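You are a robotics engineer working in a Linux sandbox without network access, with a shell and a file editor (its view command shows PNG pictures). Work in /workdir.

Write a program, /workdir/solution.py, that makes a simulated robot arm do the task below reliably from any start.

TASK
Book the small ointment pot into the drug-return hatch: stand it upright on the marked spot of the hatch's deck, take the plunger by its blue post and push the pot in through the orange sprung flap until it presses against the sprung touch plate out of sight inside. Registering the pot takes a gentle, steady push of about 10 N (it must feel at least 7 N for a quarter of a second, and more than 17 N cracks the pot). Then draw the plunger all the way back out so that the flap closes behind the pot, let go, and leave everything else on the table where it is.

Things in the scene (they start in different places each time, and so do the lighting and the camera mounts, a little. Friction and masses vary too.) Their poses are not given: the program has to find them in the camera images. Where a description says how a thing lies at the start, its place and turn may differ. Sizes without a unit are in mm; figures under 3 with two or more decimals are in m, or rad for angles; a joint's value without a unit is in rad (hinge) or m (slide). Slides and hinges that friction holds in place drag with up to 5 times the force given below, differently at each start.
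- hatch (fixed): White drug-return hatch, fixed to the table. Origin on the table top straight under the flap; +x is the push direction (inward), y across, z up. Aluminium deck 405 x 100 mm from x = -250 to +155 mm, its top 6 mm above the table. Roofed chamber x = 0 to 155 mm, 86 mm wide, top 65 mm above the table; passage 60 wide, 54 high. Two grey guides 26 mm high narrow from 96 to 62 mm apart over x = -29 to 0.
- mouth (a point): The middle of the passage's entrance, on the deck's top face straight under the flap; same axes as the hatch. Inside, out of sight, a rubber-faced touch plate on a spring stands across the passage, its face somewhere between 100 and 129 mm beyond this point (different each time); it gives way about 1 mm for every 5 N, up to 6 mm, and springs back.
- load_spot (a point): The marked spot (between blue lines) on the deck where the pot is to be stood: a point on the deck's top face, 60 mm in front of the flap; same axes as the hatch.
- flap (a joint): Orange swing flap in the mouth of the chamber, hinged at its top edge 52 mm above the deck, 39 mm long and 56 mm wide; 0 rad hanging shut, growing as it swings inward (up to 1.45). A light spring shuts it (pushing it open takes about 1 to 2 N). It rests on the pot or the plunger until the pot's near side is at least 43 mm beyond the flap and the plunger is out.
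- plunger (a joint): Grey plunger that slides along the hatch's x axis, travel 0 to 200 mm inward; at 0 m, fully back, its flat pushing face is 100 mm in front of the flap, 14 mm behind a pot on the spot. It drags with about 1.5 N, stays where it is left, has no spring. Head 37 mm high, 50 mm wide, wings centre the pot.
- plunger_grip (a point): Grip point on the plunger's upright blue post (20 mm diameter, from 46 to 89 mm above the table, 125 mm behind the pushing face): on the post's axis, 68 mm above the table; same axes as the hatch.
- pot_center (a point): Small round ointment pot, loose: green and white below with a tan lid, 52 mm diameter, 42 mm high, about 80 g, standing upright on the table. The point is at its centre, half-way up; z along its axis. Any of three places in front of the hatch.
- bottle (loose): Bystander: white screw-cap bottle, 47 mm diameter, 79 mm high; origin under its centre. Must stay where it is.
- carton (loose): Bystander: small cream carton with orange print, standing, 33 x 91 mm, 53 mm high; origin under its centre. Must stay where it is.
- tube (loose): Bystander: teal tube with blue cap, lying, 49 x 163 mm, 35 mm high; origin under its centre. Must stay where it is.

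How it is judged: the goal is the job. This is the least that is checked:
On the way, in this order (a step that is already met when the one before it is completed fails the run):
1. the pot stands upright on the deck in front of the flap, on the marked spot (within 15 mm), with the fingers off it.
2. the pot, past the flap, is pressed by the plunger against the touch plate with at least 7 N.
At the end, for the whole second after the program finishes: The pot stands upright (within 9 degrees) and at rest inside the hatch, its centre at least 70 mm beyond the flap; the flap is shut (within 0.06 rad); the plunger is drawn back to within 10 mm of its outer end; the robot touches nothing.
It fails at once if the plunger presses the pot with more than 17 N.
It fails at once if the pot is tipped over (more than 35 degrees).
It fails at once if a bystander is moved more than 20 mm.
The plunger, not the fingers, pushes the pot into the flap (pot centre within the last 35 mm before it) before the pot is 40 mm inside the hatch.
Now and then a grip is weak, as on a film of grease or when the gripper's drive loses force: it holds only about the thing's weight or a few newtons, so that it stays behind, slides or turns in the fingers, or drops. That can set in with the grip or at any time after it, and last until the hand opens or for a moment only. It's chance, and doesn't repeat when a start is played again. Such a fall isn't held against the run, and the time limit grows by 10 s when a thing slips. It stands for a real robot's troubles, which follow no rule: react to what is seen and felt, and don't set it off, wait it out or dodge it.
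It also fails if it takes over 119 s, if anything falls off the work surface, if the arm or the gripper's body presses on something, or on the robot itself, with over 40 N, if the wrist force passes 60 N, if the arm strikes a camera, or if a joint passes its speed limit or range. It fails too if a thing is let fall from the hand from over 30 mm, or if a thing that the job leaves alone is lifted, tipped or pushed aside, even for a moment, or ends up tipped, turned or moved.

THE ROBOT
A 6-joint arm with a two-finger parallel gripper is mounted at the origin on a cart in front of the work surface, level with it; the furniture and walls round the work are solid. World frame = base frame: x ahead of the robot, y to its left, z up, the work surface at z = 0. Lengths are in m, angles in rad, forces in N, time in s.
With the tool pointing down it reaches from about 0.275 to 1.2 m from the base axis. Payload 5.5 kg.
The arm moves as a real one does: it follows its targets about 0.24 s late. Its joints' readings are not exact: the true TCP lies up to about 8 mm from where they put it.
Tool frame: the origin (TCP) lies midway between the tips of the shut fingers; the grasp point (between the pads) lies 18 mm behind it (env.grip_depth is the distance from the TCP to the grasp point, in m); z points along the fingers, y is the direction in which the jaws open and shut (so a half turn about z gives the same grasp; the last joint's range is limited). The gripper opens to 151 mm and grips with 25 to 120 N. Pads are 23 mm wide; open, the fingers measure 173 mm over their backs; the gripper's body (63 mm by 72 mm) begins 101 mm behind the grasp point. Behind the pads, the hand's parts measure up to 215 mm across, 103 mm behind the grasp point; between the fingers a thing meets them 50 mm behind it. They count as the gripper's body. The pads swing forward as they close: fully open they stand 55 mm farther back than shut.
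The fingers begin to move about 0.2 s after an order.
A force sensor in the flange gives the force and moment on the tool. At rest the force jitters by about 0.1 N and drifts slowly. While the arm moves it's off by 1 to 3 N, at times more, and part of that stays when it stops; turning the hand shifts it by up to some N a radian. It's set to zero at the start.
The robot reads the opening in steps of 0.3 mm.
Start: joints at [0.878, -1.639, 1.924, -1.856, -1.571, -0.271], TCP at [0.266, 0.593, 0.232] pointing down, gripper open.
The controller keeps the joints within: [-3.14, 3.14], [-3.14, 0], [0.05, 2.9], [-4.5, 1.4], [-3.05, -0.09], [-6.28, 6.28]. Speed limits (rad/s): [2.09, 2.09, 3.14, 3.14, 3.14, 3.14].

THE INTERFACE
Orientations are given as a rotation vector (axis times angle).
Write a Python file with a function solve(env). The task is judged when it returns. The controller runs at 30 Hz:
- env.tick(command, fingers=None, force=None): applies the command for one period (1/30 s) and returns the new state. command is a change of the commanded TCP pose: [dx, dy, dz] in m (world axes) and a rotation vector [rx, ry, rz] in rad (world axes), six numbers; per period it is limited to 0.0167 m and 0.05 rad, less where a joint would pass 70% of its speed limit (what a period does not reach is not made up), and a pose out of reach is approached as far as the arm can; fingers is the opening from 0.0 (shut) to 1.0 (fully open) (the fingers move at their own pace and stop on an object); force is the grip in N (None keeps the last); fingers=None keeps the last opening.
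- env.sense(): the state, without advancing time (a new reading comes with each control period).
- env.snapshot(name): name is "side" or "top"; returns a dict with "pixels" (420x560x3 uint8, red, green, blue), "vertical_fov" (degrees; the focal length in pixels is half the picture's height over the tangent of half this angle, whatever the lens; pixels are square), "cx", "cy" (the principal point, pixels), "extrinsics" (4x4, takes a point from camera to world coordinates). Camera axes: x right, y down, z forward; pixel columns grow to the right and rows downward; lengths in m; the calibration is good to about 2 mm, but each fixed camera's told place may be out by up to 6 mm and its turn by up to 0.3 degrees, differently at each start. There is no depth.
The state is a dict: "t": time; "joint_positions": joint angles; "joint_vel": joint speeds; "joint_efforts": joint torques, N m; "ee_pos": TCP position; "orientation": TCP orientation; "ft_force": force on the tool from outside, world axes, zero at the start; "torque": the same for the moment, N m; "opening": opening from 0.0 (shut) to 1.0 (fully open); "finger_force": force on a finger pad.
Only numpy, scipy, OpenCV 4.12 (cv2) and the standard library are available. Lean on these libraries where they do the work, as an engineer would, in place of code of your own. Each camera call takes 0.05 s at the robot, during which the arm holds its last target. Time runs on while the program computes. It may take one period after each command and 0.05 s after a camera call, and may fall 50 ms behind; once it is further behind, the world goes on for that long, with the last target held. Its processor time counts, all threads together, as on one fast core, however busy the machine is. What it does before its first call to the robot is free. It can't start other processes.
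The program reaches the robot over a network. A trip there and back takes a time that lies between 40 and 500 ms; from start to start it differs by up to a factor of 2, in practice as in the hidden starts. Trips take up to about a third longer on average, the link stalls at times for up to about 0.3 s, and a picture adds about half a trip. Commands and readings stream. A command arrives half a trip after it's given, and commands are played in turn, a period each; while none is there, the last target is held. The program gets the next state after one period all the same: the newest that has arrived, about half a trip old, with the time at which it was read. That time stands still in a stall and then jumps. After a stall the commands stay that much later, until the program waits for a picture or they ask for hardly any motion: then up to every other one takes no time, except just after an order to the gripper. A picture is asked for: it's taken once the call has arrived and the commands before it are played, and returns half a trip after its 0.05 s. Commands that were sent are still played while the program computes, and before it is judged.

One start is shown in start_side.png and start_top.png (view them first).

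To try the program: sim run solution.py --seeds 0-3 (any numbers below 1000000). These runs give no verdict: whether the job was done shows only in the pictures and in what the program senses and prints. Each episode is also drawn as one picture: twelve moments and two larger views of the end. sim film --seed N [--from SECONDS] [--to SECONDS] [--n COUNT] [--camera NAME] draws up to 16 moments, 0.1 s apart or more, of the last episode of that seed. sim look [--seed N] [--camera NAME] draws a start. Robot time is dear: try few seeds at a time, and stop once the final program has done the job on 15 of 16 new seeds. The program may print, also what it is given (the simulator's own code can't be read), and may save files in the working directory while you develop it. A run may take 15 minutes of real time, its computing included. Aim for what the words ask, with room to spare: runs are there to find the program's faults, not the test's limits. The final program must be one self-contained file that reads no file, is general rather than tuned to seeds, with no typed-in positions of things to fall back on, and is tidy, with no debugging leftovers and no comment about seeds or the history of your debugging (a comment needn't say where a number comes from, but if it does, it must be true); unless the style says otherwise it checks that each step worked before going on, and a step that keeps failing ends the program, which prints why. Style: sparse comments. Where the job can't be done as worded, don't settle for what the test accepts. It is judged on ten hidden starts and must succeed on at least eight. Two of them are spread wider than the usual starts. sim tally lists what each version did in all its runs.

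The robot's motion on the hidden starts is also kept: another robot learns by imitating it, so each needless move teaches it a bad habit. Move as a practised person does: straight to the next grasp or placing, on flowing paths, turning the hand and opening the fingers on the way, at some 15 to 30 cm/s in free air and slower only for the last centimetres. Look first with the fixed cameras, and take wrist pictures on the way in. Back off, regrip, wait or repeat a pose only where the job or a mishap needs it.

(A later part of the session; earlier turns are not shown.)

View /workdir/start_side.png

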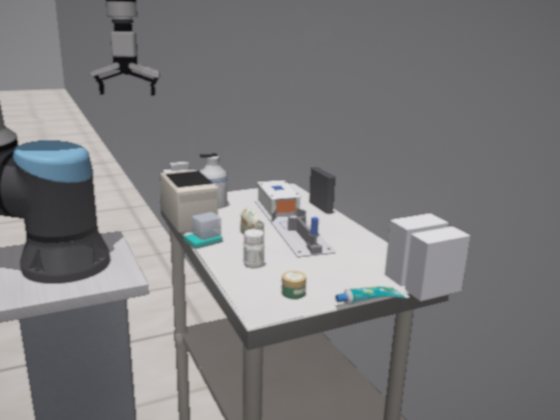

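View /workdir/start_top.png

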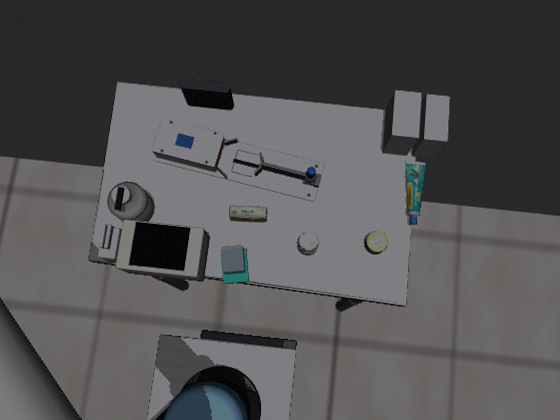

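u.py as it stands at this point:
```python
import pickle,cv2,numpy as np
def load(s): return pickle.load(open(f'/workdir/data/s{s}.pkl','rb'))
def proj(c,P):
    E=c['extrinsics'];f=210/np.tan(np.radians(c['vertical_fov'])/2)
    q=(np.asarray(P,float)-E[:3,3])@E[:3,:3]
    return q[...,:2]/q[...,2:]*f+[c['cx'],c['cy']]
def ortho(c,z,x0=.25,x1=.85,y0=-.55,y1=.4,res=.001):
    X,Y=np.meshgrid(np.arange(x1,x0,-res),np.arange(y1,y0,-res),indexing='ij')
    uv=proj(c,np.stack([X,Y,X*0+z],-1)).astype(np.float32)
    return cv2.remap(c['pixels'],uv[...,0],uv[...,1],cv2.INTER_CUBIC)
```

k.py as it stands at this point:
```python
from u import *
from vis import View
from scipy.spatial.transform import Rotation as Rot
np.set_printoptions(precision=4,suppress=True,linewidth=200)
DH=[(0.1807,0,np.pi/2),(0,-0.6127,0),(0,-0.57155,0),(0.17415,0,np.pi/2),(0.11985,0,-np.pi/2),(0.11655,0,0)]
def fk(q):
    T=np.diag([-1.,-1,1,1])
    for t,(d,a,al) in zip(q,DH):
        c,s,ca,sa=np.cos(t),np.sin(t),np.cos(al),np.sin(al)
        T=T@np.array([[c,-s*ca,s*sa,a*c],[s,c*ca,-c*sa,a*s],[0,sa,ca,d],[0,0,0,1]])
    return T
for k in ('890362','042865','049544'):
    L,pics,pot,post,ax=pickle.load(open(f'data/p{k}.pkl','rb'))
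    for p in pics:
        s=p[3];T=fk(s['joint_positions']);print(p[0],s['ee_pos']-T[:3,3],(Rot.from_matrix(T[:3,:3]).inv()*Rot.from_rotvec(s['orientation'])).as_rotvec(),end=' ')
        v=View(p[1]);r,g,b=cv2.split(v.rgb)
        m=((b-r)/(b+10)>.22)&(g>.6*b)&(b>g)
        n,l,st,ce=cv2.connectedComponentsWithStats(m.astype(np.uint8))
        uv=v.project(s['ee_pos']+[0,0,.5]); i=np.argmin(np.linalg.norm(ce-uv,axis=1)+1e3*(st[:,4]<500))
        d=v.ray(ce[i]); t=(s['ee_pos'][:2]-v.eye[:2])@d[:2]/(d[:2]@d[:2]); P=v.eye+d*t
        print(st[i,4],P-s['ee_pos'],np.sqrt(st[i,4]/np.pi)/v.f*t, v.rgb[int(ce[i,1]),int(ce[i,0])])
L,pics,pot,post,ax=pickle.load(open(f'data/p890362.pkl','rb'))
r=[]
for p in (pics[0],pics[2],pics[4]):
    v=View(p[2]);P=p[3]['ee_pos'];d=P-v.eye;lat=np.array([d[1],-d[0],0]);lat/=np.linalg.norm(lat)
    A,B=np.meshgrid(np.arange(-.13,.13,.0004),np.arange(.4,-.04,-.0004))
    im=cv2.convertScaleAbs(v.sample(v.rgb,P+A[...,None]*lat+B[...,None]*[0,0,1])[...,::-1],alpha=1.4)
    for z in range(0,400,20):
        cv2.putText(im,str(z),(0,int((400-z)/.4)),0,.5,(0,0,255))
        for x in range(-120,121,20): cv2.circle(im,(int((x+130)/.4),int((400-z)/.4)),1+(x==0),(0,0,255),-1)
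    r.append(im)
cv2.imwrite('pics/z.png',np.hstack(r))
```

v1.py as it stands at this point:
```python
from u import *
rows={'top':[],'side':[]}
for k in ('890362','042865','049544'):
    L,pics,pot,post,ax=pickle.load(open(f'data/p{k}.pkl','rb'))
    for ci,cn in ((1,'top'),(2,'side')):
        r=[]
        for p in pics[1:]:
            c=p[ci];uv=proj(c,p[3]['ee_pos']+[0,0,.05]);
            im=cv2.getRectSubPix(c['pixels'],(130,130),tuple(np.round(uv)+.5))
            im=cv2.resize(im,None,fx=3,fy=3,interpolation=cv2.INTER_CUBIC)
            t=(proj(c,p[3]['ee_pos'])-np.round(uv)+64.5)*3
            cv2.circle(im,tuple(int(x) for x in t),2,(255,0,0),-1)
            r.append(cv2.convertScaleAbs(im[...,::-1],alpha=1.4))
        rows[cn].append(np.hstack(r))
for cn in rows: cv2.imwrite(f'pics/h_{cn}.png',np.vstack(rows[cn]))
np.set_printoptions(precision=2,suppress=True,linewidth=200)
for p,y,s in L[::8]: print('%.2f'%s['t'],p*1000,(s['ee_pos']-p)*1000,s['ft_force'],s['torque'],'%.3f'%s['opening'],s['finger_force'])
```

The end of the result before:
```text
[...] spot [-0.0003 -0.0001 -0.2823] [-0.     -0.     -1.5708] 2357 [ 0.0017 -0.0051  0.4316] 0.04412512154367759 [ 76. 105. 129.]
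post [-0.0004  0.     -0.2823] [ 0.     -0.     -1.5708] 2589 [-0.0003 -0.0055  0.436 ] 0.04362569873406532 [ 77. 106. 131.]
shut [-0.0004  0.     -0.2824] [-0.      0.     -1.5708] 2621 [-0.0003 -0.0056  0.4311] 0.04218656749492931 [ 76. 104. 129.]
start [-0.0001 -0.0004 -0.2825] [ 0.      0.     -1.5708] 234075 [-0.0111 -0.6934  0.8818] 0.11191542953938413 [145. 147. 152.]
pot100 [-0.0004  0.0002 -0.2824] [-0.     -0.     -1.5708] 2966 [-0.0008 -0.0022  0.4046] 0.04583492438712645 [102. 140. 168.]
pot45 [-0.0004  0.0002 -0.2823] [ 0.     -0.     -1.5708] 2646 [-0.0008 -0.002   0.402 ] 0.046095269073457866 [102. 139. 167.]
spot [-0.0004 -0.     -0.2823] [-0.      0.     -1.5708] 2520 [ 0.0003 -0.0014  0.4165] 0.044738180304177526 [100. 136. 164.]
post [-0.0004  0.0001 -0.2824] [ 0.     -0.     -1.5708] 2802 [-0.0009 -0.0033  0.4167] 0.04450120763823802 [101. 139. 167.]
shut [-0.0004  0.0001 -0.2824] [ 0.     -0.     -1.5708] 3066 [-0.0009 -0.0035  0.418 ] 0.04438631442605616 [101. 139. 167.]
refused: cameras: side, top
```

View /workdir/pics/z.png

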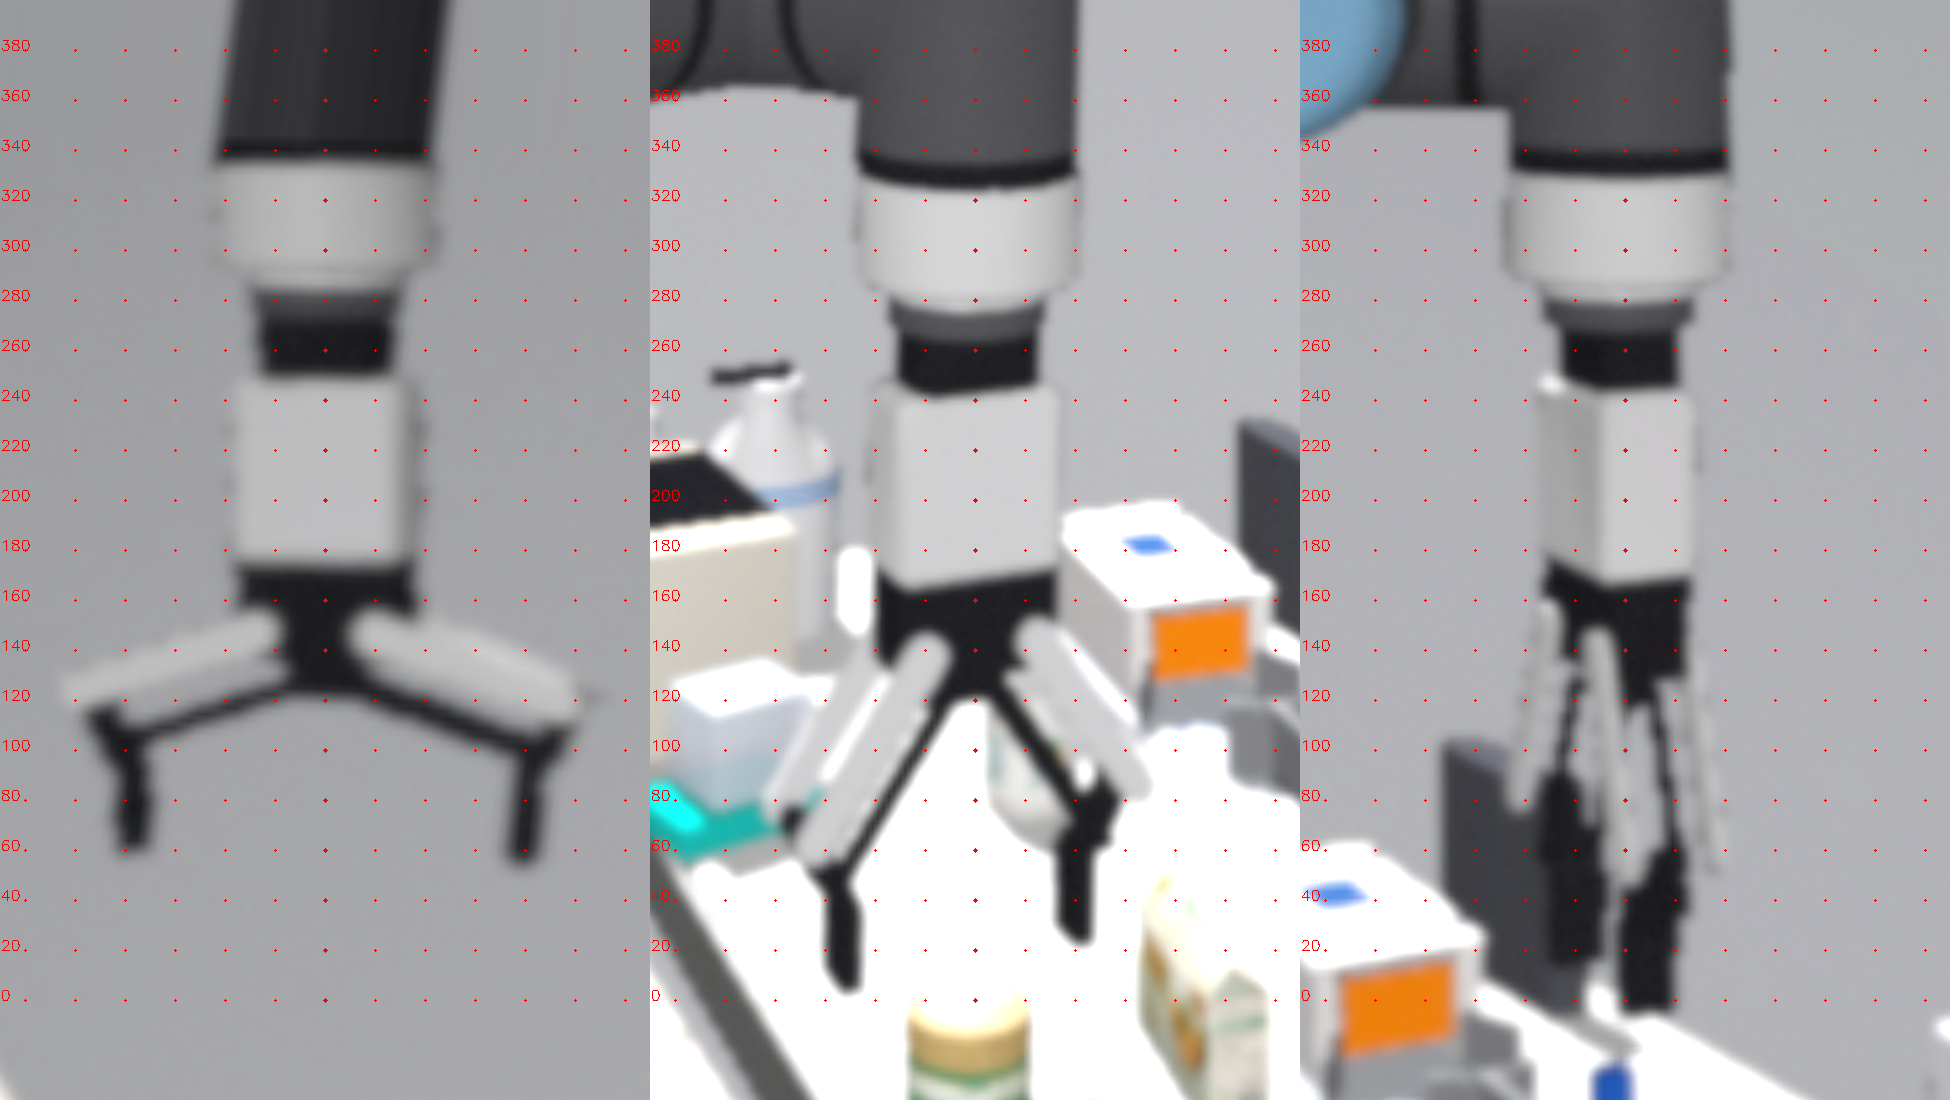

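```bash
cd /workdir; cat > solution.py <<'E'
"""Stand the ointment pot on the hatch's deck and book it in with the plunger."""
import cv2
import numpy as np
from scipy.spatial.transform import Rotation

cv2.setNumThreads(1)

DT = 1 / 30
UP = np.array([0.0, 0.0, 1.0])

# Arm and hand.
DH = [(0.1807, 0, np.pi / 2), (0, -0.6127, 0), (0, -0.57155, 0),
      (0.17415, 0, np.pi / 2), (0.11985, 0, -np.pi / 2), (0.11655 + 0.2823, 0, 0)]
CAP_HEIGHT = 0.440                    # wrist's blue cap, above the TCP
NECK_HEIGHT, NECK_RADIUS = 0.250, 0.027   # foot of the gripper's black neck
STROKE = 0.151

# Hatch, in its own frame, and pot.
DECK = 0.006
SPOT_X, POST_X = -0.060, -0.225
LABEL = np.array([0.085, 0.0, 0.065])
POST = np.array([POST_X, 0.0, 0.0675])
FLAP = np.array([0.0, 0.0, 0.0385])
POST_WIDTH = 0.020
POT_RADIUS, LID_HEIGHT = 0.026, 0.034
FIRST_TOUCH, LAST_TOUCH = 0.148, 0.177    # plunger travel at which the pot can meet the plate
PLATE_STIFFNESS = 5000.0

PRESS = 11.0
GRIP = 30.0
POT_GRIP_Z, POST_GRIP_Z, CLEAR_Z = 0.008, 0.056, 0.110
FAST, NEAR, SLOW = 0.28, 0.16, 0.07
TRIES = 4


class Failure(Exception):
    """The job can't go on."""


class Mishap(Exception):
    """A step went wrong and may be tried again."""


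def heading(angle):
    return np.array([np.cos(angle), np.sin(angle), 0.0])


def at_z(point, z):
    return np.array([point[0], point[1], z])


def nearest_yaw(yaw, reference):
    return reference + (yaw - reference + np.pi / 2) % np.pi - np.pi / 2


def tool_pose(joints):
    pose = np.diag([-1.0, -1.0, 1.0, 1.0])
    for angle, (d, a, twist) in zip(joints, DH):
        c, s, ct, st = np.cos(angle), np.sin(angle), np.cos(twist), np.sin(twist)
        pose = pose @ [[c, -s * ct, s * st, a * c], [s, c * ct, -c * st, a * s],
                       [0, st, ct, d], [0, 0, 0, 1]]
    return pose


def joints_for(point):
    """Joints that put the TCP at point, tool down and elbow up; the last one is left at 0."""
    (base, _, _), (_, upper, _), (_, fore, _), (side, _, _), (wrist, _, _), (tool, _, _) = DH
    reach = np.sqrt(point[0] ** 2 + point[1] ** 2 - side ** 2)
    r, z = reach - wrist, point[2] + tool - base
    elbow = np.arccos((r * r + z * z - upper ** 2 - fore ** 2) / (2 * upper * fore))
    lift = -np.arctan2(z, r) - np.arctan2(-fore * np.sin(elbow), -upper - fore * np.cos(elbow))
    pan = np.arctan2(point[1], point[0]) - np.arctan2(side, reach)
    return np.array([pan, lift, elbow, -np.pi / 2 - lift - elbow, -np.pi / 2, 0.0])


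def jacobian(function, x, step=1e-5):
    base = function(x)
    return base, np.array([(function(x + step * e) - base) / step for e in np.eye(len(x))]).T


# ---------------------------------------------------------------- vision

class View:
    """One picture with its camera's told calibration."""

    def __init__(self, env, name):
        shot = env.snapshot(name)
        self.name = name
        self.joints = np.array(env.sense()["joint_positions"])
        self.rgb = shot["pixels"].astype(np.float32)
        self.focal = len(self.rgb) / 2 / np.tan(np.radians(shot["vertical_fov"]) / 2)
        self.centre = np.array([shot["cx"], shot["cy"]])
        pose = np.asarray(shot["extrinsics"])
        self.turn, self.eye = pose[:3, :3], pose[:3, 3]

    def project(self, points):
        local = (points - self.eye) @ self.turn
        return local[..., :2] / local[..., 2:] * self.focal + self.centre

    def lift(self, pixels, z):
        flat = (np.asarray(pixels) - self.centre) / self.focal
        rays = np.concatenate([flat, np.ones_like(flat[..., :1])], -1) @ self.turn.T
        return self.eye + rays * (z - self.eye[2]) / rays[..., 2:]

    def sample(self, image, points):
        uv = self.project(points).astype(np.float32)
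        return cv2.remap(image, uv[..., 0], uv[..., 1], cv2.INTER_LINEAR,
                         borderMode=cv2.BORDER_REPLICATE)

    def sees(self, points):
        uv = self.project(points)
        return np.all((uv > 0) & (uv < np.array(self.rgb.shape[1::-1]) - 1))

    def facing(self, point):
        """Level unit vectors from point: towards the camera, and to the picture's right."""
        towards = at_z(self.eye - point, 0)
        towards /= np.linalg.norm(towards)
        return towards, np.cross(UP, towards)

    def tint(self, weights):
        """A colour contrast that depends little on brightness."""
        return self.rgb @ np.float32(weights) / (self.rgb @ np.float32([1 / 3] * 3) + 15)


BLUE, ORANGE, TAN, GREEN = (-0.5, -0.5, 1), (1, -0.6, -0.4), (0.7, 0.3, -1), (-0.8, 1, -0.2)
CELL = 0.002
WORK_AREA = np.stack(np.meshgrid(np.arange(0.2, 0.8, CELL), np.arange(-0.55, 0.45, CELL),
                                 [LID_HEIGHT], indexing="ij"), -1)[:, :, 0]


def blobs(image, level, smallest):
    """Area and sub-pixel centre of each patch that stands out above level."""
    count, labels, stats, _ = cv2.connectedComponentsWithStats((image > level).astype(np.uint8))
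    found = []
    for i in range(1, count):
        x, y, w, h, area = stats[i]
        if smallest <= area <= 600:
            x0, y0 = max(x - 3, 0), max(y - 3, 0)
            box = np.s_[y0:y + h + 3, x0:x + w + 3]
            core = labels[box] == i
            weight = np.clip(image[box] / np.median(image[box][core]) * 2.5 - 0.75, 0, 1)
            weight *= cv2.dilate(core.astype(np.uint8), np.ones((5, 5), np.uint8))
            m = cv2.moments(weight)
            found.append((m["m00"], np.array([x0 + m["m10"] / m["m00"], y0 + m["m01"] / m["m00"]])))
    return found


def blob_near(view, colour, point, radius):
    """Area and pixel of the largest patch of that colour near point, or (0, None)."""
    pixel = view.project(point)
    near = [b for b in blobs(view.tint(colour), 0.22, 20) if np.linalg.norm(b[1] - pixel) < radius]
    return max(near, key=lambda b: b[0], default=(0, None))


def find_hatch(top):
    """Pixels of the roof's blue label and of the blue post, told by their size and spacing."""
    span = LABEL[0] - POST_X
    patches = blobs(top.tint(BLUE), 0.22, 30)
    pairs = [(abs(np.linalg.norm(top.lift(label, LABEL[2]) - top.lift(post, POST[2])) - span)
              + 1e-4 * (abs(a - 195) + abs(b - 95)), label, post)
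             for a, label in patches for b, post in patches if a > b]
    misfit, label, post = min(pairs, key=lambda p: p[0], default=(1, None, None))
    if misfit > 0.025:
        raise Failure("the hatch is not in the top picture")
    return label, post


def around(image, radius):
    """For each cell of a map, the values on a circle round it."""
    steps = [np.round(heading(a)[:2] * radius / CELL).astype(int) for a in np.arange(16) * np.pi / 8]
    return np.array([np.roll(image, -step, (0, 1)) for step in steps])


def best_ring(sectors):
    """Cell and score of the best ring, each ring judged by its weaker sectors."""
    score = cv2.GaussianBlur(np.minimum(sectors, sectors.mean(0)).mean(0), (0, 0), 1)
    cell = np.unravel_index(score.argmax(), score.shape)
    return cell, score[cell]


def find_pot(top):
    """Pixel of the middle of the pot's tan lid, or None."""
    tan = top.tint(TAN)
    plan = top.sample(tan, WORK_AREA)
    plan = np.clip(plan - np.median(plan), 0, 0.25)
    cell, score = best_ring(around(plan, 0.021) - around(plan, 0.032))
    if score < 0.11:
        return None
    spokes = np.array([heading(a) for a in np.arange(48) * np.pi / 24])
    radii = np.arange(0.019, 0.034, 0.0005)
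    profiles = top.sample(tan, WORK_AREA[cell] + spokes[:, None] * radii[:, None])
    rim = radii[2:-2][np.argmax(profiles[:, :-4] - profiles[:, 4:], 1)]
    centre, _ = fit_circle((WORK_AREA[cell] + spokes * rim[:, None])[:, :2])
    return top.project(at_z(centre, LID_HEIGHT))


def fit_circle(points):
    terms = np.c_[2 * points, np.ones(len(points))]
    keep = np.ones(len(points), bool)
    for _ in range(4):
        x, y, c = np.linalg.lstsq(terms[keep], (points[keep] ** 2).sum(1), rcond=None)[0]
        radius = np.sqrt(c + x * x + y * y)
        misfit = abs(np.linalg.norm(points - [x, y], axis=1) - radius)
        keep = misfit <= 2.5 * np.median(misfit)
    return np.array([x, y]), radius


def cap_point(tool):
    return tool[:3, 3] - CAP_HEIGHT * tool[:3, 2]


def neck_point(tool, side):
    foot = tool[:3, 3] - NECK_HEIGHT * tool[:3, 2]
    return foot + NECK_RADIUS * side.facing(foot)[0]


def find_cap(top):
    """Pixel of the middle of the wrist's round blue cap, or None."""
    guess = cap_point(tool_pose(top.joints))
    spokes = np.array([heading(a) for a in np.arange(72) * np.pi / 36])
    spokes = spokes[[top.sees(guess + 0.06 * s) for s in spokes]]
    if len(spokes) < 36:
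        return None
    radii = np.arange(0.025, 0.065, 0.0005)
    profiles = top.sample(top.tint((-1, 0, 1)), guess + spokes[:, None] * radii[:, None])
    rim = radii[2:-2][np.argmax(profiles[:, :-4] - profiles[:, 4:], 1)]
    centre, radius = fit_circle((guess + spokes * rim[:, None])[:, :2])
    return top.project(at_z(centre, guess[2])) if 0.041 < radius < 0.049 else None


def find_neck(side):
    """Pixel of the front of the foot of the gripper's black neck, or None."""
    guess = neck_point(tool_pose(side.joints), side)
    right = side.facing(guess)[1]
    if not side.sees(guess + 0.022 * UP):
        return None
    grey = side.rgb.mean(2)
    steps = np.arange(-40, 41) * 0.0005

    def slope(point, direction, band):
        line = point + steps[:, None] * direction
        return np.gradient(cv2.GaussianBlur(side.sample(grey, line + band[:, None]).mean(0)[None],
                                            (0, 0), 3)[0])

    band = np.linspace(-1, 1, 9)[:, None]
    rise = -slope(guess, UP, band * 0.012 * right)
    foot = guess + steps[rise.argmax()] * UP
    flanks = [slope(foot + 0.013 * UP + sign * NECK_RADIUS * right, right, band * 0.004 * UP) * sign
              for sign in (-1, 1)]
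    middle = np.argmax(np.prod(np.maximum(flanks, 0), 0))
    if min(rise.max(), flanks[0][middle], flanks[1][middle]) < 1.0:
        return None
    return side.project(foot + steps[middle] * right)


def find_pot_base(side, expected):
    """How far the pot's green foot is seen above the expected centre of its base, or None."""
    towards, right = side.facing(expected)
    heights = np.arange(-0.040, 0.016, 0.0005)
    band = np.linspace(-0.008, 0.010, 9)[:, None, None] * right
    front = expected + POT_RADIUS * towards + band + heights[:, None] * UP
    green = side.sample(side.tint(GREEN), front).mean(0)
    if green.max() < 0.12:
        return None
    return heights[np.argmax(green > green.max() / 2)]


def find_obstacles(top, pot, hatch):
    """Points, in the top picture's frame, of low things and of tall things round the pot."""
    grid = WORK_AREA[np.ix_(abs(WORK_AREA[:, 0, 0] - pot[0]) < 0.16,
                            abs(WORK_AREA[0, :, 1] - pot[1]) < 0.16)]
    distance = np.linalg.norm(grid - pot, axis=2)
    plan = cv2.GaussianBlur(top.sample(top.rgb, grid), (0, 0), 0.7)
    ratio = plan / np.median(plan[(distance > 0.035) & (distance < 0.06)], 0)
    bright = ratio.mean(2)
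    thing = (np.ptp(ratio, axis=2) > 0.2 * bright) | (bright < 0.33)
    thing = cv2.morphologyEx(thing.astype(np.uint8), cv2.MORPH_OPEN, np.ones((2, 2), np.uint8)) > 0
    local = hatch.local(grid)
    thing |= (abs(local[..., 0] - 0.063) < 0.092) & (abs(local[..., 1]) < 0.048)
    thing |= (abs(local[..., 0] + 0.170) < 0.080) & (abs(local[..., 1]) < 0.015)
    tall = np.linalg.norm((local - POST)[..., :2], axis=2) < POST_WIDTH / 2

    # The white bottle differs from the table only by its outline.
    edges = np.hypot(*np.gradient(bright)) * (distance > 0.036)
    edges = np.minimum(cv2.dilate(edges, np.ones((3, 3), np.uint8)), 0.04)
    cell, score = best_ring(around(edges, 0.024) - 0.5 * around(edges, 0.036))
    if score > 0.02:
        tall |= np.linalg.norm(grid - grid[cell], axis=2) < 0.026
    return grid[thing & (distance > 0.034)], grid[tall]


def choose_yaw(pot, low, tall, preferred):
    """The jaw direction nearest the preferred one that leaves the open fingers room."""
    def room(points, yaw, half_length, half_width):
        offsets = abs((points - pot) @ np.array([heading(yaw), heading(yaw + np.pi / 2)]).T)
        beyond = offsets - [half_length, half_width]
        gaps = np.linalg.norm(np.maximum(beyond, 0), axis=1) + np.minimum(beyond.max(1), 0)
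        return gaps.min(initial=0.018)

    def merit(turn):
        yaw = preferred + turn
        return min(room(low, yaw, 0.054, 0.013), room(tall, yaw, 0.072, 0.028)) - 0.004 * abs(turn)

    return preferred + max(np.radians(np.arange(-90, 90, 5)), key=merit)


# ---------------------------------------------------------------- registration

class Hatch:
    def __init__(self, x, y, yaw):
        self.origin, self.yaw = np.array([x, y, 0.0]), yaw
        self.axis = heading(yaw)
        self.axes = np.array([self.axis, heading(yaw + np.pi / 2), UP])

    def world(self, point):
        return self.origin + np.asarray(point) @ self.axes

    def local(self, point):
        return (point - self.origin) @ self.axes.T


class Scene:
    """Joint least-squares estimate of the hatch's pose and of the cameras' and joints' errors."""

    CAMERA = {"top": slice(0, 6), "side": slice(6, 12)}
    JOINTS, HATCH = slice(12, 18), slice(18, 21)
    SPREAD = np.r_[([0.003] * 3 + [0.0025] * 3) * 2, [0.0025] * 6, [0.05] * 3]

    def __init__(self, top, side):
        label, post = find_hatch(top)
        axis = top.lift(label, LABEL[2]) - top.lift(post, POST[2])
        yaw = np.arctan2(axis[1], axis[0])
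        origin = top.lift(label, LABEL[2]) - LABEL[0] * heading(yaw)
        self.x = np.r_[np.zeros(18), origin[:2], yaw]
        self.cov = np.diag(self.SPREAD ** 2)
        self.told_hatch = self.hatch

        self.flap_area, flap = blob_near(side, ORANGE, self.hatch.world(FLAP), 12)
        _, self.post_at_rest = blob_near(side, BLUE, self.hatch.world(POST), 12)
        for view, pixel, feature, noise in [(top, label, LABEL, 0.3), (top, post, POST, 0.4),
                                            (side, self.post_at_rest, POST, 0.5),
                                            (side, flap, FLAP, 1.0)]:
            self.observe(view, pixel, lambda x: Hatch(*x[self.HATCH]).world(feature), noise)
        self.observe_hand(side)

    @property
    def hatch(self):
        return Hatch(*self.x[self.HATCH])

    def as_told(self, view, point, x=None):
        """Where a world point appears to be by the camera's told calibration."""
        error = (self.x if x is None else x)[self.CAMERA[view.name]]
        return point + error[:3] + np.cross(error[3:], point - view.eye)

    def locate(self, view, pixel, z):
        point = view.lift(pixel, z)
        shift = self.as_told(view, point) - point
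        return view.lift(pixel, z + shift[2]) - shift

    def observe(self, view, pixel, point_of, noise):
        if pixel is None:
            return
        expected, slope = jacobian(lambda x: view.project(self.as_told(view, point_of(x), x)), self.x)
        surprise = pixel - expected
        weight = np.linalg.inv(slope @ self.cov @ slope.T + noise ** 2 * np.eye(2))
        if surprise @ weight @ surprise < 20:
            gain = self.cov @ slope.T @ weight
            self.x = self.x + gain @ surprise
            self.cov = self.cov - gain @ slope @ self.cov

    def observe_hand(self, view):
        def tool(x):
            return tool_pose(view.joints + x[self.JOINTS])

        if view.name == "top":
            self.observe(view, find_cap(view), lambda x: cap_point(tool(x)), 0.8)
        else:
            self.observe(view, find_neck(view), lambda x: neck_point(tool(x), view), 0.5)

    def aim(self, point):
        """The TCP reading at which the true TCP is at point."""
        joints = joints_for(point)
        return point - tool_pose(joints + self.x[self.JOINTS])[:3, 3] + tool_pose(joints)[:3, 3]


# ---------------------------------------------------------------- motion

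class Arm:
    """Streams tool-down targets; yaw is the direction in which the jaws open."""

    def __init__(self, env):
        self.env = env
        self.state = env.sense()
        self.target = np.array(self.state["ee_pos"])
        jaw = Rotation.from_rotvec(self.state["orientation"]).apply([0, 1, 0])
        self.yaw = np.arctan2(jaw[1], jaw[0])
        self.fingers = 1.0
        self.forces = [np.zeros(3)]

    @property
    def position(self):
        return np.asarray(self.state["ee_pos"])

    @property
    def width(self):
        return self.state["opening"] * STROKE

    def force(self, readings=3):
        return np.mean(self.forces[-readings:], 0)

    def set_width(self, width):
        self.fingers = min(width / STROKE, 1.0)

    def step(self, target=None, yaw=None):
        target = self.target if target is None else target
        yaw = self.yaw if yaw is None else yaw
        state = self.env.tick(np.r_[target - self.target, 0, 0, yaw - self.yaw], self.fingers, GRIP)
        if state["t"] != self.state["t"]:
            self.forces.append(np.array(state["ft_force"]))
        self.state, self.target, self.yaw = state, np.array(target), yaw

    def wait(self, done, seconds, watch=None):
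        for _ in range(round(seconds / DT)):
            if done():
                return True
            self.step()
            if watch:
                watch()
        return done()

    def settle(self, tolerance, watch=None):
        return self.wait(lambda: np.linalg.norm(self.position - self.target) < tolerance, 2, watch)

    def path(self, legs, blend=0.45):
        """Targets along legs of (point, yaw, speed), with corners and ends rounded."""
        poses, times = [np.r_[self.target, self.yaw]], [0.0]
        for point, yaw, speed in legs:
            pose = np.r_[point, yaw]
            change = pose - poses[-1]
            times.append(times[-1] + max(np.linalg.norm(change[:3]) / speed, abs(change[3]) / 1.3, DT))
            poses.append(pose)
        window = np.hanning(round(blend / DT) + 2)[1:-1]
        clock = np.arange(2 - len(window), times[-1] / DT + len(window)) * DT
        return np.array([np.convolve(np.interp(clock, times, column), window / window.sum(), "valid")
                         for column in np.transpose(poses)]).T

    def move(self, legs, watch=None):
        for pose in self.path(legs):
            self.step(pose[:3], pose[3])
            if watch:
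                watch()

    def look(self, name):
        self.wait(lambda: np.linalg.norm(self.position - self.target) < 0.001, 0.2)
        return View(self.env, name)

    def grip(self, width):
        """Shut the fingers on a thing of about that width; returns the width felt."""
        self.set_width(0)
        self.wait(lambda: self.width < width + 0.004, 2.5)
        self.wait(lambda: self.state["finger_force"] > 0.6 * GRIP, 0.5)
        if abs(self.width - width) > 0.006:
            raise Mishap(f"the fingers shut to {self.width * 1000:.0f} mm, not {width * 1000:.0f} mm")
        return self.width

    def release(self, width):
        start = self.width
        self.set_width(width)
        if not self.wait(lambda: self.width > min(start + 0.003, width - 0.002), 2.5):
            raise Failure("the fingers don't open")


# ---------------------------------------------------------------- the job

class Job:
    def __init__(self, env):
        self.arm = Arm(env)
        self.top = View(env, "top")
        self.scene = Scene(self.top, View(env, "side"))
        self.travel_z = self.arm.target[2]
        self.post_travel = 0.0
        self.registered = False

    def run(self):
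        self.attempt("loading the pot", self.load_pot, self.find_pot_again)
        self.attempt("working the plunger", self.work_plunger, self.find_post_again)

    @staticmethod
    def attempt(name, step, recover):
        for tries_left in reversed(range(TRIES)):
            try:
                return step()
            except Mishap as mishap:
                print(f"{name}: {mishap}")
                recover()
                if not tries_left:
                    raise Failure(f"{name} failed {TRIES} times")

    def bump_guard(self):
        rest = self.arm.force()

        def watch():
            if np.linalg.norm(self.arm.force() - rest) > 15:
                self.arm.move([(self.arm.position + 0.005 * UP, self.arm.yaw, FAST)])
                raise Mishap("the hand met something")
        return watch

    def approach(self, point, yaw):
        """Legs to a point above the work: across at the present height, then slanting down."""
        arm = self.arm
        way = at_z(point - arm.target, 0)
        share = np.clip(1 - 1.2 * (arm.target[2] - point[2]) / (np.linalg.norm(way) + 1e-6), 0, 1)
        return [(arm.target + share * way, arm.yaw + share * (yaw - arm.yaw), FAST), (point, yaw, FAST)]

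    # -- pot

    def load_pot(self):
        base = self.pick_pot()
        self.place_pot(base)

    def pick_pot(self):
        arm, scene, top = self.arm, self.scene, self.top
        lid = find_pot(top)
        if lid is None:
            raise Failure("no upright pot is in the top picture")
        seen = top.lift(lid, LID_HEIGHT)
        x, y, _ = scene.told_hatch.local(seen)
        base = DECK if -0.25 < x < 0 and abs(y) < 0.05 else 0.0
        across = nearest_yaw(scene.hatch.yaw + np.pi / 2, 0)
        yaw = choose_yaw(seen, *find_obstacles(top, seen, scene.told_hatch), across)

        def above(z):
            return scene.aim(at_z(scene.locate(top, lid, base + LID_HEIGHT), z))

        arm.set_width(0.080)
        arm.move(self.approach(above(CLEAR_Z - 0.01), yaw))
        scene.observe_hand(arm.look("top"))
        arm.move([(above(0.070), yaw, NEAR), (above(base + 0.025), yaw, NEAR),
                  (above(base + POT_GRIP_Z), yaw, SLOW)], self.bump_guard())
        arm.grip(2 * POT_RADIUS)
        return base

    def place_pot(self, base):
        arm, scene = self.arm, self.scene
        held = arm.width
        yaw = nearest_yaw(scene.hatch.yaw + np.pi / 2, 0)

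        def still_held():
            if arm.width < held - 0.008:
                raise Mishap("the pot slipped out of the fingers")

        def above(gap):
            return scene.aim(scene.hatch.world([SPOT_X + 0.001, 0, DECK + POT_GRIP_Z + gap]))

        carry_z, look_gap = CLEAR_Z + 0.008, 0.050
        arm.move([(at_z(arm.target, carry_z), arm.yaw, NEAR * 1.25), (at_z(above(0), carry_z), yaw, FAST),
                  (above(look_gap), yaw, NEAR)], still_held)
        side = arm.look("side")
        scene.observe_hand(side)
        tcp = tool_pose(side.joints + scene.x[scene.JOINTS])[:3, 3]
        rise = find_pot_base(side, scene.as_told(side, tcp - POT_GRIP_Z * UP))
        print("rise", rise)
        if rise is None:
            raise Mishap("the pot is not seen in the hand")
        sag = -rise if abs(rise) > 0.004 else 0.0

        arm.move([(above(sag + 0.018), yaw, NEAR), (above(sag + 0.003), yaw, SLOW)], still_held)
        rest = arm.force(8)[2]
        floor = above(sag - 0.008)[2]
        while arm.force(2)[2] - rest < 4:
            if arm.position[2] < floor:
                raise Mishap("the pot did not meet the deck")
            z = max(arm.target[2] - 0.004 * DT, min(arm.position[2] - 0.0012, arm.target[2]))
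            arm.step(at_z(arm.target, z))
            still_held()
        arm.step(at_z(arm.target, arm.position[2]))
        arm.release(0.068)

    def find_pot_again(self):
        raise Failure("todo")

    # -- plunger

    def work_plunger(self):
        arm, scene = self.arm, self.scene
        hatch = scene.hatch
        yaw = nearest_yaw(hatch.yaw, arm.yaw - 0.5)

        def at(travel, z=POST_GRIP_Z):
            return scene.aim(hatch.world([POST_X + travel, 0, z]))

        travel = 0.004
        arm.move([(at_z(arm.target, 0.07), arm.yaw, NEAR * 1.25), (at_z(arm.target, CLEAR_Z), arm.yaw, FAST)])
        arm.set_width(0.050)
        arm.move([(at(travel, CLEAR_Z), yaw, FAST), (at(travel, 0.075), yaw, NEAR), (at(travel), yaw, SLOW)])
        arm.settle(0.0005)
        rest = arm.force(5)
        arm.grip(POST_WIDTH)
        off = np.zeros(3)
        def slide(s):
            f = (arm.force() - rest) @ hatch.axes.T
            f = np.sign(f) * np.maximum(abs(f) - 2, 0) * [0, 1, 1]
            off[:] += f @ hatch.axes * 4e-5 * DT
            arm.step(at(s) + off)
        def go(a, b, T):
            for u in np.linspace(0, 1, int(T / DT)):
                slide(a + (b - a) * u * u * (3 - 2 * u))
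        go(travel, travel, .7)
        go(travel, .136, 3)
        go(.136, .136, .7)
        s = .136; hist = []
        while s < .19:
            m = s + (arm.position - arm.target) @ hatch.axis
            f = -(arm.force() - rest) @ hatch.axis
            hist.append(f)
            b = np.median(hist[30:]) if len(hist) > 45 else f
            s += np.clip(m + min(PRESS - (f - b), PRESS) / PLATE_STIFFNESS - s, 0, .005 * DT)
            slide(s)
            if f - b > PRESS - 1: break
        go(s, s, 1.5)
        go(s, .008, 3.5)
        go(.008, .008, .7)
        s = .008
        while s > -.008:
            m = s + (arm.position - arm.target) @ hatch.axis
            f = (arm.force() - rest) @ hatch.axis
            s -= np.clip(s - m + .001, 0, .004 * DT)
            slide(s)
            if f > b + 8: break
        go(s, s, 1)
        arm.release(0.05)
        arm.move([(at_z(arm.target, CLEAR_Z), yaw, NEAR)])
        arm.look("side")

    def find_post_again(self):
        raise Failure("todo")


def solve(env):
    try:
        Job(env).run()
        print("done")
    except Failure as failure:
        print(f"stopped: {failure}")
E
cat > rec.py <<'E'

import pickle as _pk
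_solve=solve
class _Rec:
    def __init__(s,env): s.env=env; s.log=[]; s.pics=[]; s.grip_depth=env.grip_depth
    def sense(s): return s.env.sense()
    def tick(s,c,fingers=None,force=None):
        st=s.env.tick(c,fingers,force); s.log.append((np.array(c),fingers,st)); return st
    def snapshot(s,n):
        p=s.env.snapshot(n); s.pics.append((n,p,s.env.sense(),len(s.log))); return p
_J=[]
_init=Job.__init__
def _i(self,env): _J.append(self); _init(self,env)
Job.__init__=_i
def solve(env):
    r=_Rec(env); s0=env.sense()
    try: _solve(r)
    finally:
        k='%06d'%(abs(r.pics[0][1]['extrinsics'][0,3])*1e7%1e6)
        _pk.dump(dict(s0=s0,log=r.log,pics=r.pics,x=_J[0].scene.x),open('/workdir/data/r%s.pkl'%k,'wb')); print('KEY',k)
E
cat > dev.sh <<'E'
#!/bin/bash
cd /workdir; cat solution.py rec.py > dev.py; sim run dev.py --seeds $1 | tee log.txt
python3 - <<'P'
import re,os
for s,k in re.findall(r'seed (\d+): .*?KEY (\d+)',open('log.txt').read(),re.S): os.rename(f'data/r{k}.pkl',f'data/run{s}.pkl')
P
E
chmod +x dev.sh
cat > t1.py <<'E'
from u import load,pickle
from solution import *
import time
np.set_printoptions(precision=2,suppress=True,linewidth=200)
class Fake:
    def __init__(s,shot,st): s.shot,s.st=shot,st
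    def snapshot(s,n): return s.shot
    def sense(s): return s.st
def V(shot,st,n): return View(Fake(shot,st),n)
if __name__=='__main__':
  print(tool_pose(joints_for(np.array([.5,-.2,.1]))))
  ob=Scene.observe
  def o2(self,view,pixel,pf,noise):
    print('  ',view.name,None if pixel is None else pixel-view.project(self.as_told(view,pf(self.x))),end='')
    ob(self,view,pixel,pf,noise)
  Scene.observe=o2
  ims=[]
  for s in range(16):
    d=load(s);top=V(d['top'],d['s'],'top');side=V(d['side'],d['s'],'side')
    t=time.time();sc=Scene(top,side);lid=find_pot(top);pot=top.lift(lid,LID_HEIGHT)
    low,tall=find_obstacles(top,pot,sc.told_hatch);yaw=choose_yaw(pot,low,tall,sc.hatch.yaw-np.pi/2)
    print(' ',s,'%.2f'%(time.time()-t),int(sc.flap_area),np.degrees(yaw).round(),[int(b[0]) for b in blobs(top.tint(BLUE),.22,30)])
    im=cv2.resize(d['top']['pixels'][...,::-1],None,fx=3,fy=3,interpolation=cv2.INTER_CUBIC)
    P=lambda p:tuple((top.project(p)*3+1).round().astype(int).tolist())
    for p in low: cv2.circle(im,P(p),0,(0,0,255))
    for p in tall: cv2.circle(im,P(p),0,(0,255,0))
    cv2.line(im,P(pot-.054*heading(yaw)),P(pot+.054*heading(yaw)),(255,0,255));cv2.circle(im,P(pot),2,(255,0,0))
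    ims.append(cv2.getRectSubPix(im,(400,400),P(pot)))
  cv2.imwrite('pics/z.png',cv2.convertScaleAbs(np.vstack([np.hstack(ims[i:i+4]) for i in range(0,16,4)]),alpha=1.3))
  for k in ('890362','042865','049544'):
    L,pics,*_=pickle.load(open(f'data/p{k}.pkl','rb'))
    sc=Scene(V(pics[0][1],pics[0][3],'top'),V(pics[0][2],pics[0][3],'side'));print()
    for p in pics[1:]:
        sc.observe_hand(V(p[1],p[3],'top'));sc.observe_hand(V(p[2],p[3],'side'));print(p[0],(sc.aim(p[3]['ee_pos'])-p[3]['ee_pos'])*1000)
    print(sc.x[:18]/sc.SPREAD[:18])
E
python3 t1.py
```

View /workdir/pics/z.png

```text
[[-0.65 -0.76  0.    0.5 ]
 [-0.76  0.65 -0.   -0.2 ]
 [-0.   -0.   -1.    0.1 ]
 [ 0.    0.    0.    1.  ]]
   top [-0.  0.]   top [0.14 0.02]   side [-2.53  2.38]   side [-0.79 -0.49]   side [2.66 0.84]  0 0.14 216 -34.0 [192, 396, 89, 70, 310]
   top [-0. -0.]   top [-0.31  0.05]   side [4.81 2.21]   side [-0.72  0.33]   side [1.39 1.43]  1 0.10 173 8.0 [91, 275, 201, 100, 64, 299]
   top [ 0. -0.]   top [0.29 0.03]   side [-2.46 -1.13]   side [-0.95 -0.64]   side [1.49 0.94]  2 0.08 214 -67.0 [182, 371, 84, 61, 301]
   top [0. 0.]   top [-0.2   0.01]   side [-0.5  0.7]   side [-0.06  0.85]   side [3.03 4.55]  3 0.08 180 27.0 [88, 183, 405, 40, 66, 317]
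   top [-0.  0.]   top [-0.53 -0.03]   side [1.77 0.95]   side [-0.77 -0.2 ]   side [-0.27  1.13]  4 0.08 225 -7.0 [392, 202, 86, 65, 338, 320]
   top [0. 0.]   top [-0.44 -0.01]   side [-1.32 -1.13]   side [-0.76 -0.44]   side [0.16 0.96]  5 0.08 191 -4.0 [272, 187, 80, 96, 63, 331]
   top [0. 0.]   top [0.49 0.04]   side [-1.39 -0.98]   side [ 1.13 -0.79]   side [2.52 2.12]  6 0.08 207 -1.0 [421, 199, 54, 60, 325]
   top [ 0. -0.]   top [0.36 0.02]   side [-2.54 -1.08]   side [-0.78  1.08]   side [0.53 2.89]  7 0.08 213 -5.0 [207, 412, 86, 71, 330]
   top [-0. -0.]   top [ 0.16 -0.03]   side [1.68 0.94]   side [-0.55  0.83]   side [2.32 2.9 ]  8 0.08 200 5.0 [83, 346, 188, 65, 330]
   top [0. 0.]   top [-0.12  0.  ]   side [-5.26  0.39]   side [-1.27  0.46]   side [1.39 0.87]  9 0.09 199 5.0 [88, 192, 375, 65, 317]
   top [-0. -0.]   top [-0.03  0.  ]   side [-1.65 -1.26]   side [-0.68 -0.04]   side [1.15 1.59]  10 0.08 228 -6.0 [364, 81, 196, 62, 309]
   top [-0.  0.]   top [-0.3  -0.05]   side [ 2.17 -2.57]   side [-0.81 -0.13]   side [-0.89  2.3 ]  11 0.10 249 -28.0 [398, 192, 91, 67, 327]
   top [ 0. -0.]   top [-0.24 -0.03]   side [-2.77  1.13]   side [-0.92 -0.17]   side [-0.43  1.9 ]  12 0.10 198 -1.0 [393, 190, 81, 59, 321]
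   top [0. 0.]   top [0.54 0.02]   side [-1.91  1.36]   side [-0.61 -0.45]   side [2.07 0.53]  13 0.09 213 -4.0 [201, 85, 414, 65, 328]
   top [0. 0.]   top [ 0.03 -0.  ]   side [0.71 1.1 ]   side [-0.78  1.11]   side [-0.82  2.23]  14 0.08 168 26.0 [94, 42, 193, 46, 395, 64, 328]
   top [-0. -0.]   top [0.51 0.09]   side [-1.03  2.6 ]   side [ 0.71 -0.47]   side [1.89 1.23]  15 0.08 216 23.0 [205, 409, 62, 59, 331]
   top [ 0. -0.]   top [0.29 0.03]   side [-2.46 -1.13]   side [-0.95 -0.64]   side [1.49 0.94]
   top [-3.23  1.26]   side [-0.51  0.97]pot100 [ 1.79 -1.41  2.51]
   top [-0.55  0.18]   side [ 0.06 -0.07]pot45 [ 1.91 -1.75  2.45]
   top [ 0.43 -1.12]   side [ 0.08 -0.32]spot [2.42 0.9  2.23]
   top [ 0.51 -0.2 ]   side [0.12 0.52]post [2.49 0.39 2.64]
   top [ 0.2  -0.26]   side [-0.02  0.56]shut [2.37 0.41 2.95]
[ 0.43  0.37  0.31  0.08 -0.74 -0.94 -0.19  0.94 -0.12  0.88  0.07  0.08 -1.01  0.59  1.27  0.12 -0.17  0.  ]
   top [0. 0.]   top [-0.2   0.01]   side [-0.5  0.7]   side [-0.06  0.85]   side [3.03 4.55]
   top [-2.53  1.43]   side [-1.23 -0.29]pot100 [ 2.81 -2.05  4.27]
   top [-0.22  0.37]   side [-0.12 -0.15]pot45 [ 3.04 -2.51  4.1 ]
   top [-0.39 -0.26]   side [0.39 0.12]spot [3.73 1.87 4.73]
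   top [ 0.21 -0.71]   side [-0.07  0.11]post [3.75 1.14 4.93]
   top [ 0.46 -0.74]   side [0.29 0.06]shut [3.46 1.44 5.12]
[ 0.02 -0.12  0.06 -0.57 -0.19 -0.64  0.09  1.46 -0.3  -1.6  -0.14 -0.87 -1.54  1.45  1.76  0.24 -0.45  0.  ]
   top [-0.  0.]   top [-0.53 -0.03]   side [1.77 0.95]   side [-0.77 -0.2 ]   side [-0.27  1.13]
   top [-0.53  4.87]   side [0.03 1.27]pot100 [ 2.25 -1.24  2.64]
   top [-0.13  0.87]   side [0.3  0.29]pot45 [ 2.44 -1.52  2.54]
   top [ 1.17 -0.38]   side [0.8  0.19]spot [2.86 0.49 2.57]
   top [0.09 0.66]   side [0.62 0.84]post [ 2.77 -0.2   3.33]
   top [0.14 0.25]   side [0.06 0.32]shut [ 2.6  -0.1   3.58]
[-1.68  0.56 -1.24 -0.14  0.62 -0.79 -0.11 -0.31 -0.98  0.48  1.17  0.   -0.96  0.62  1.71 -0.15 -0.08  0.  ]
```

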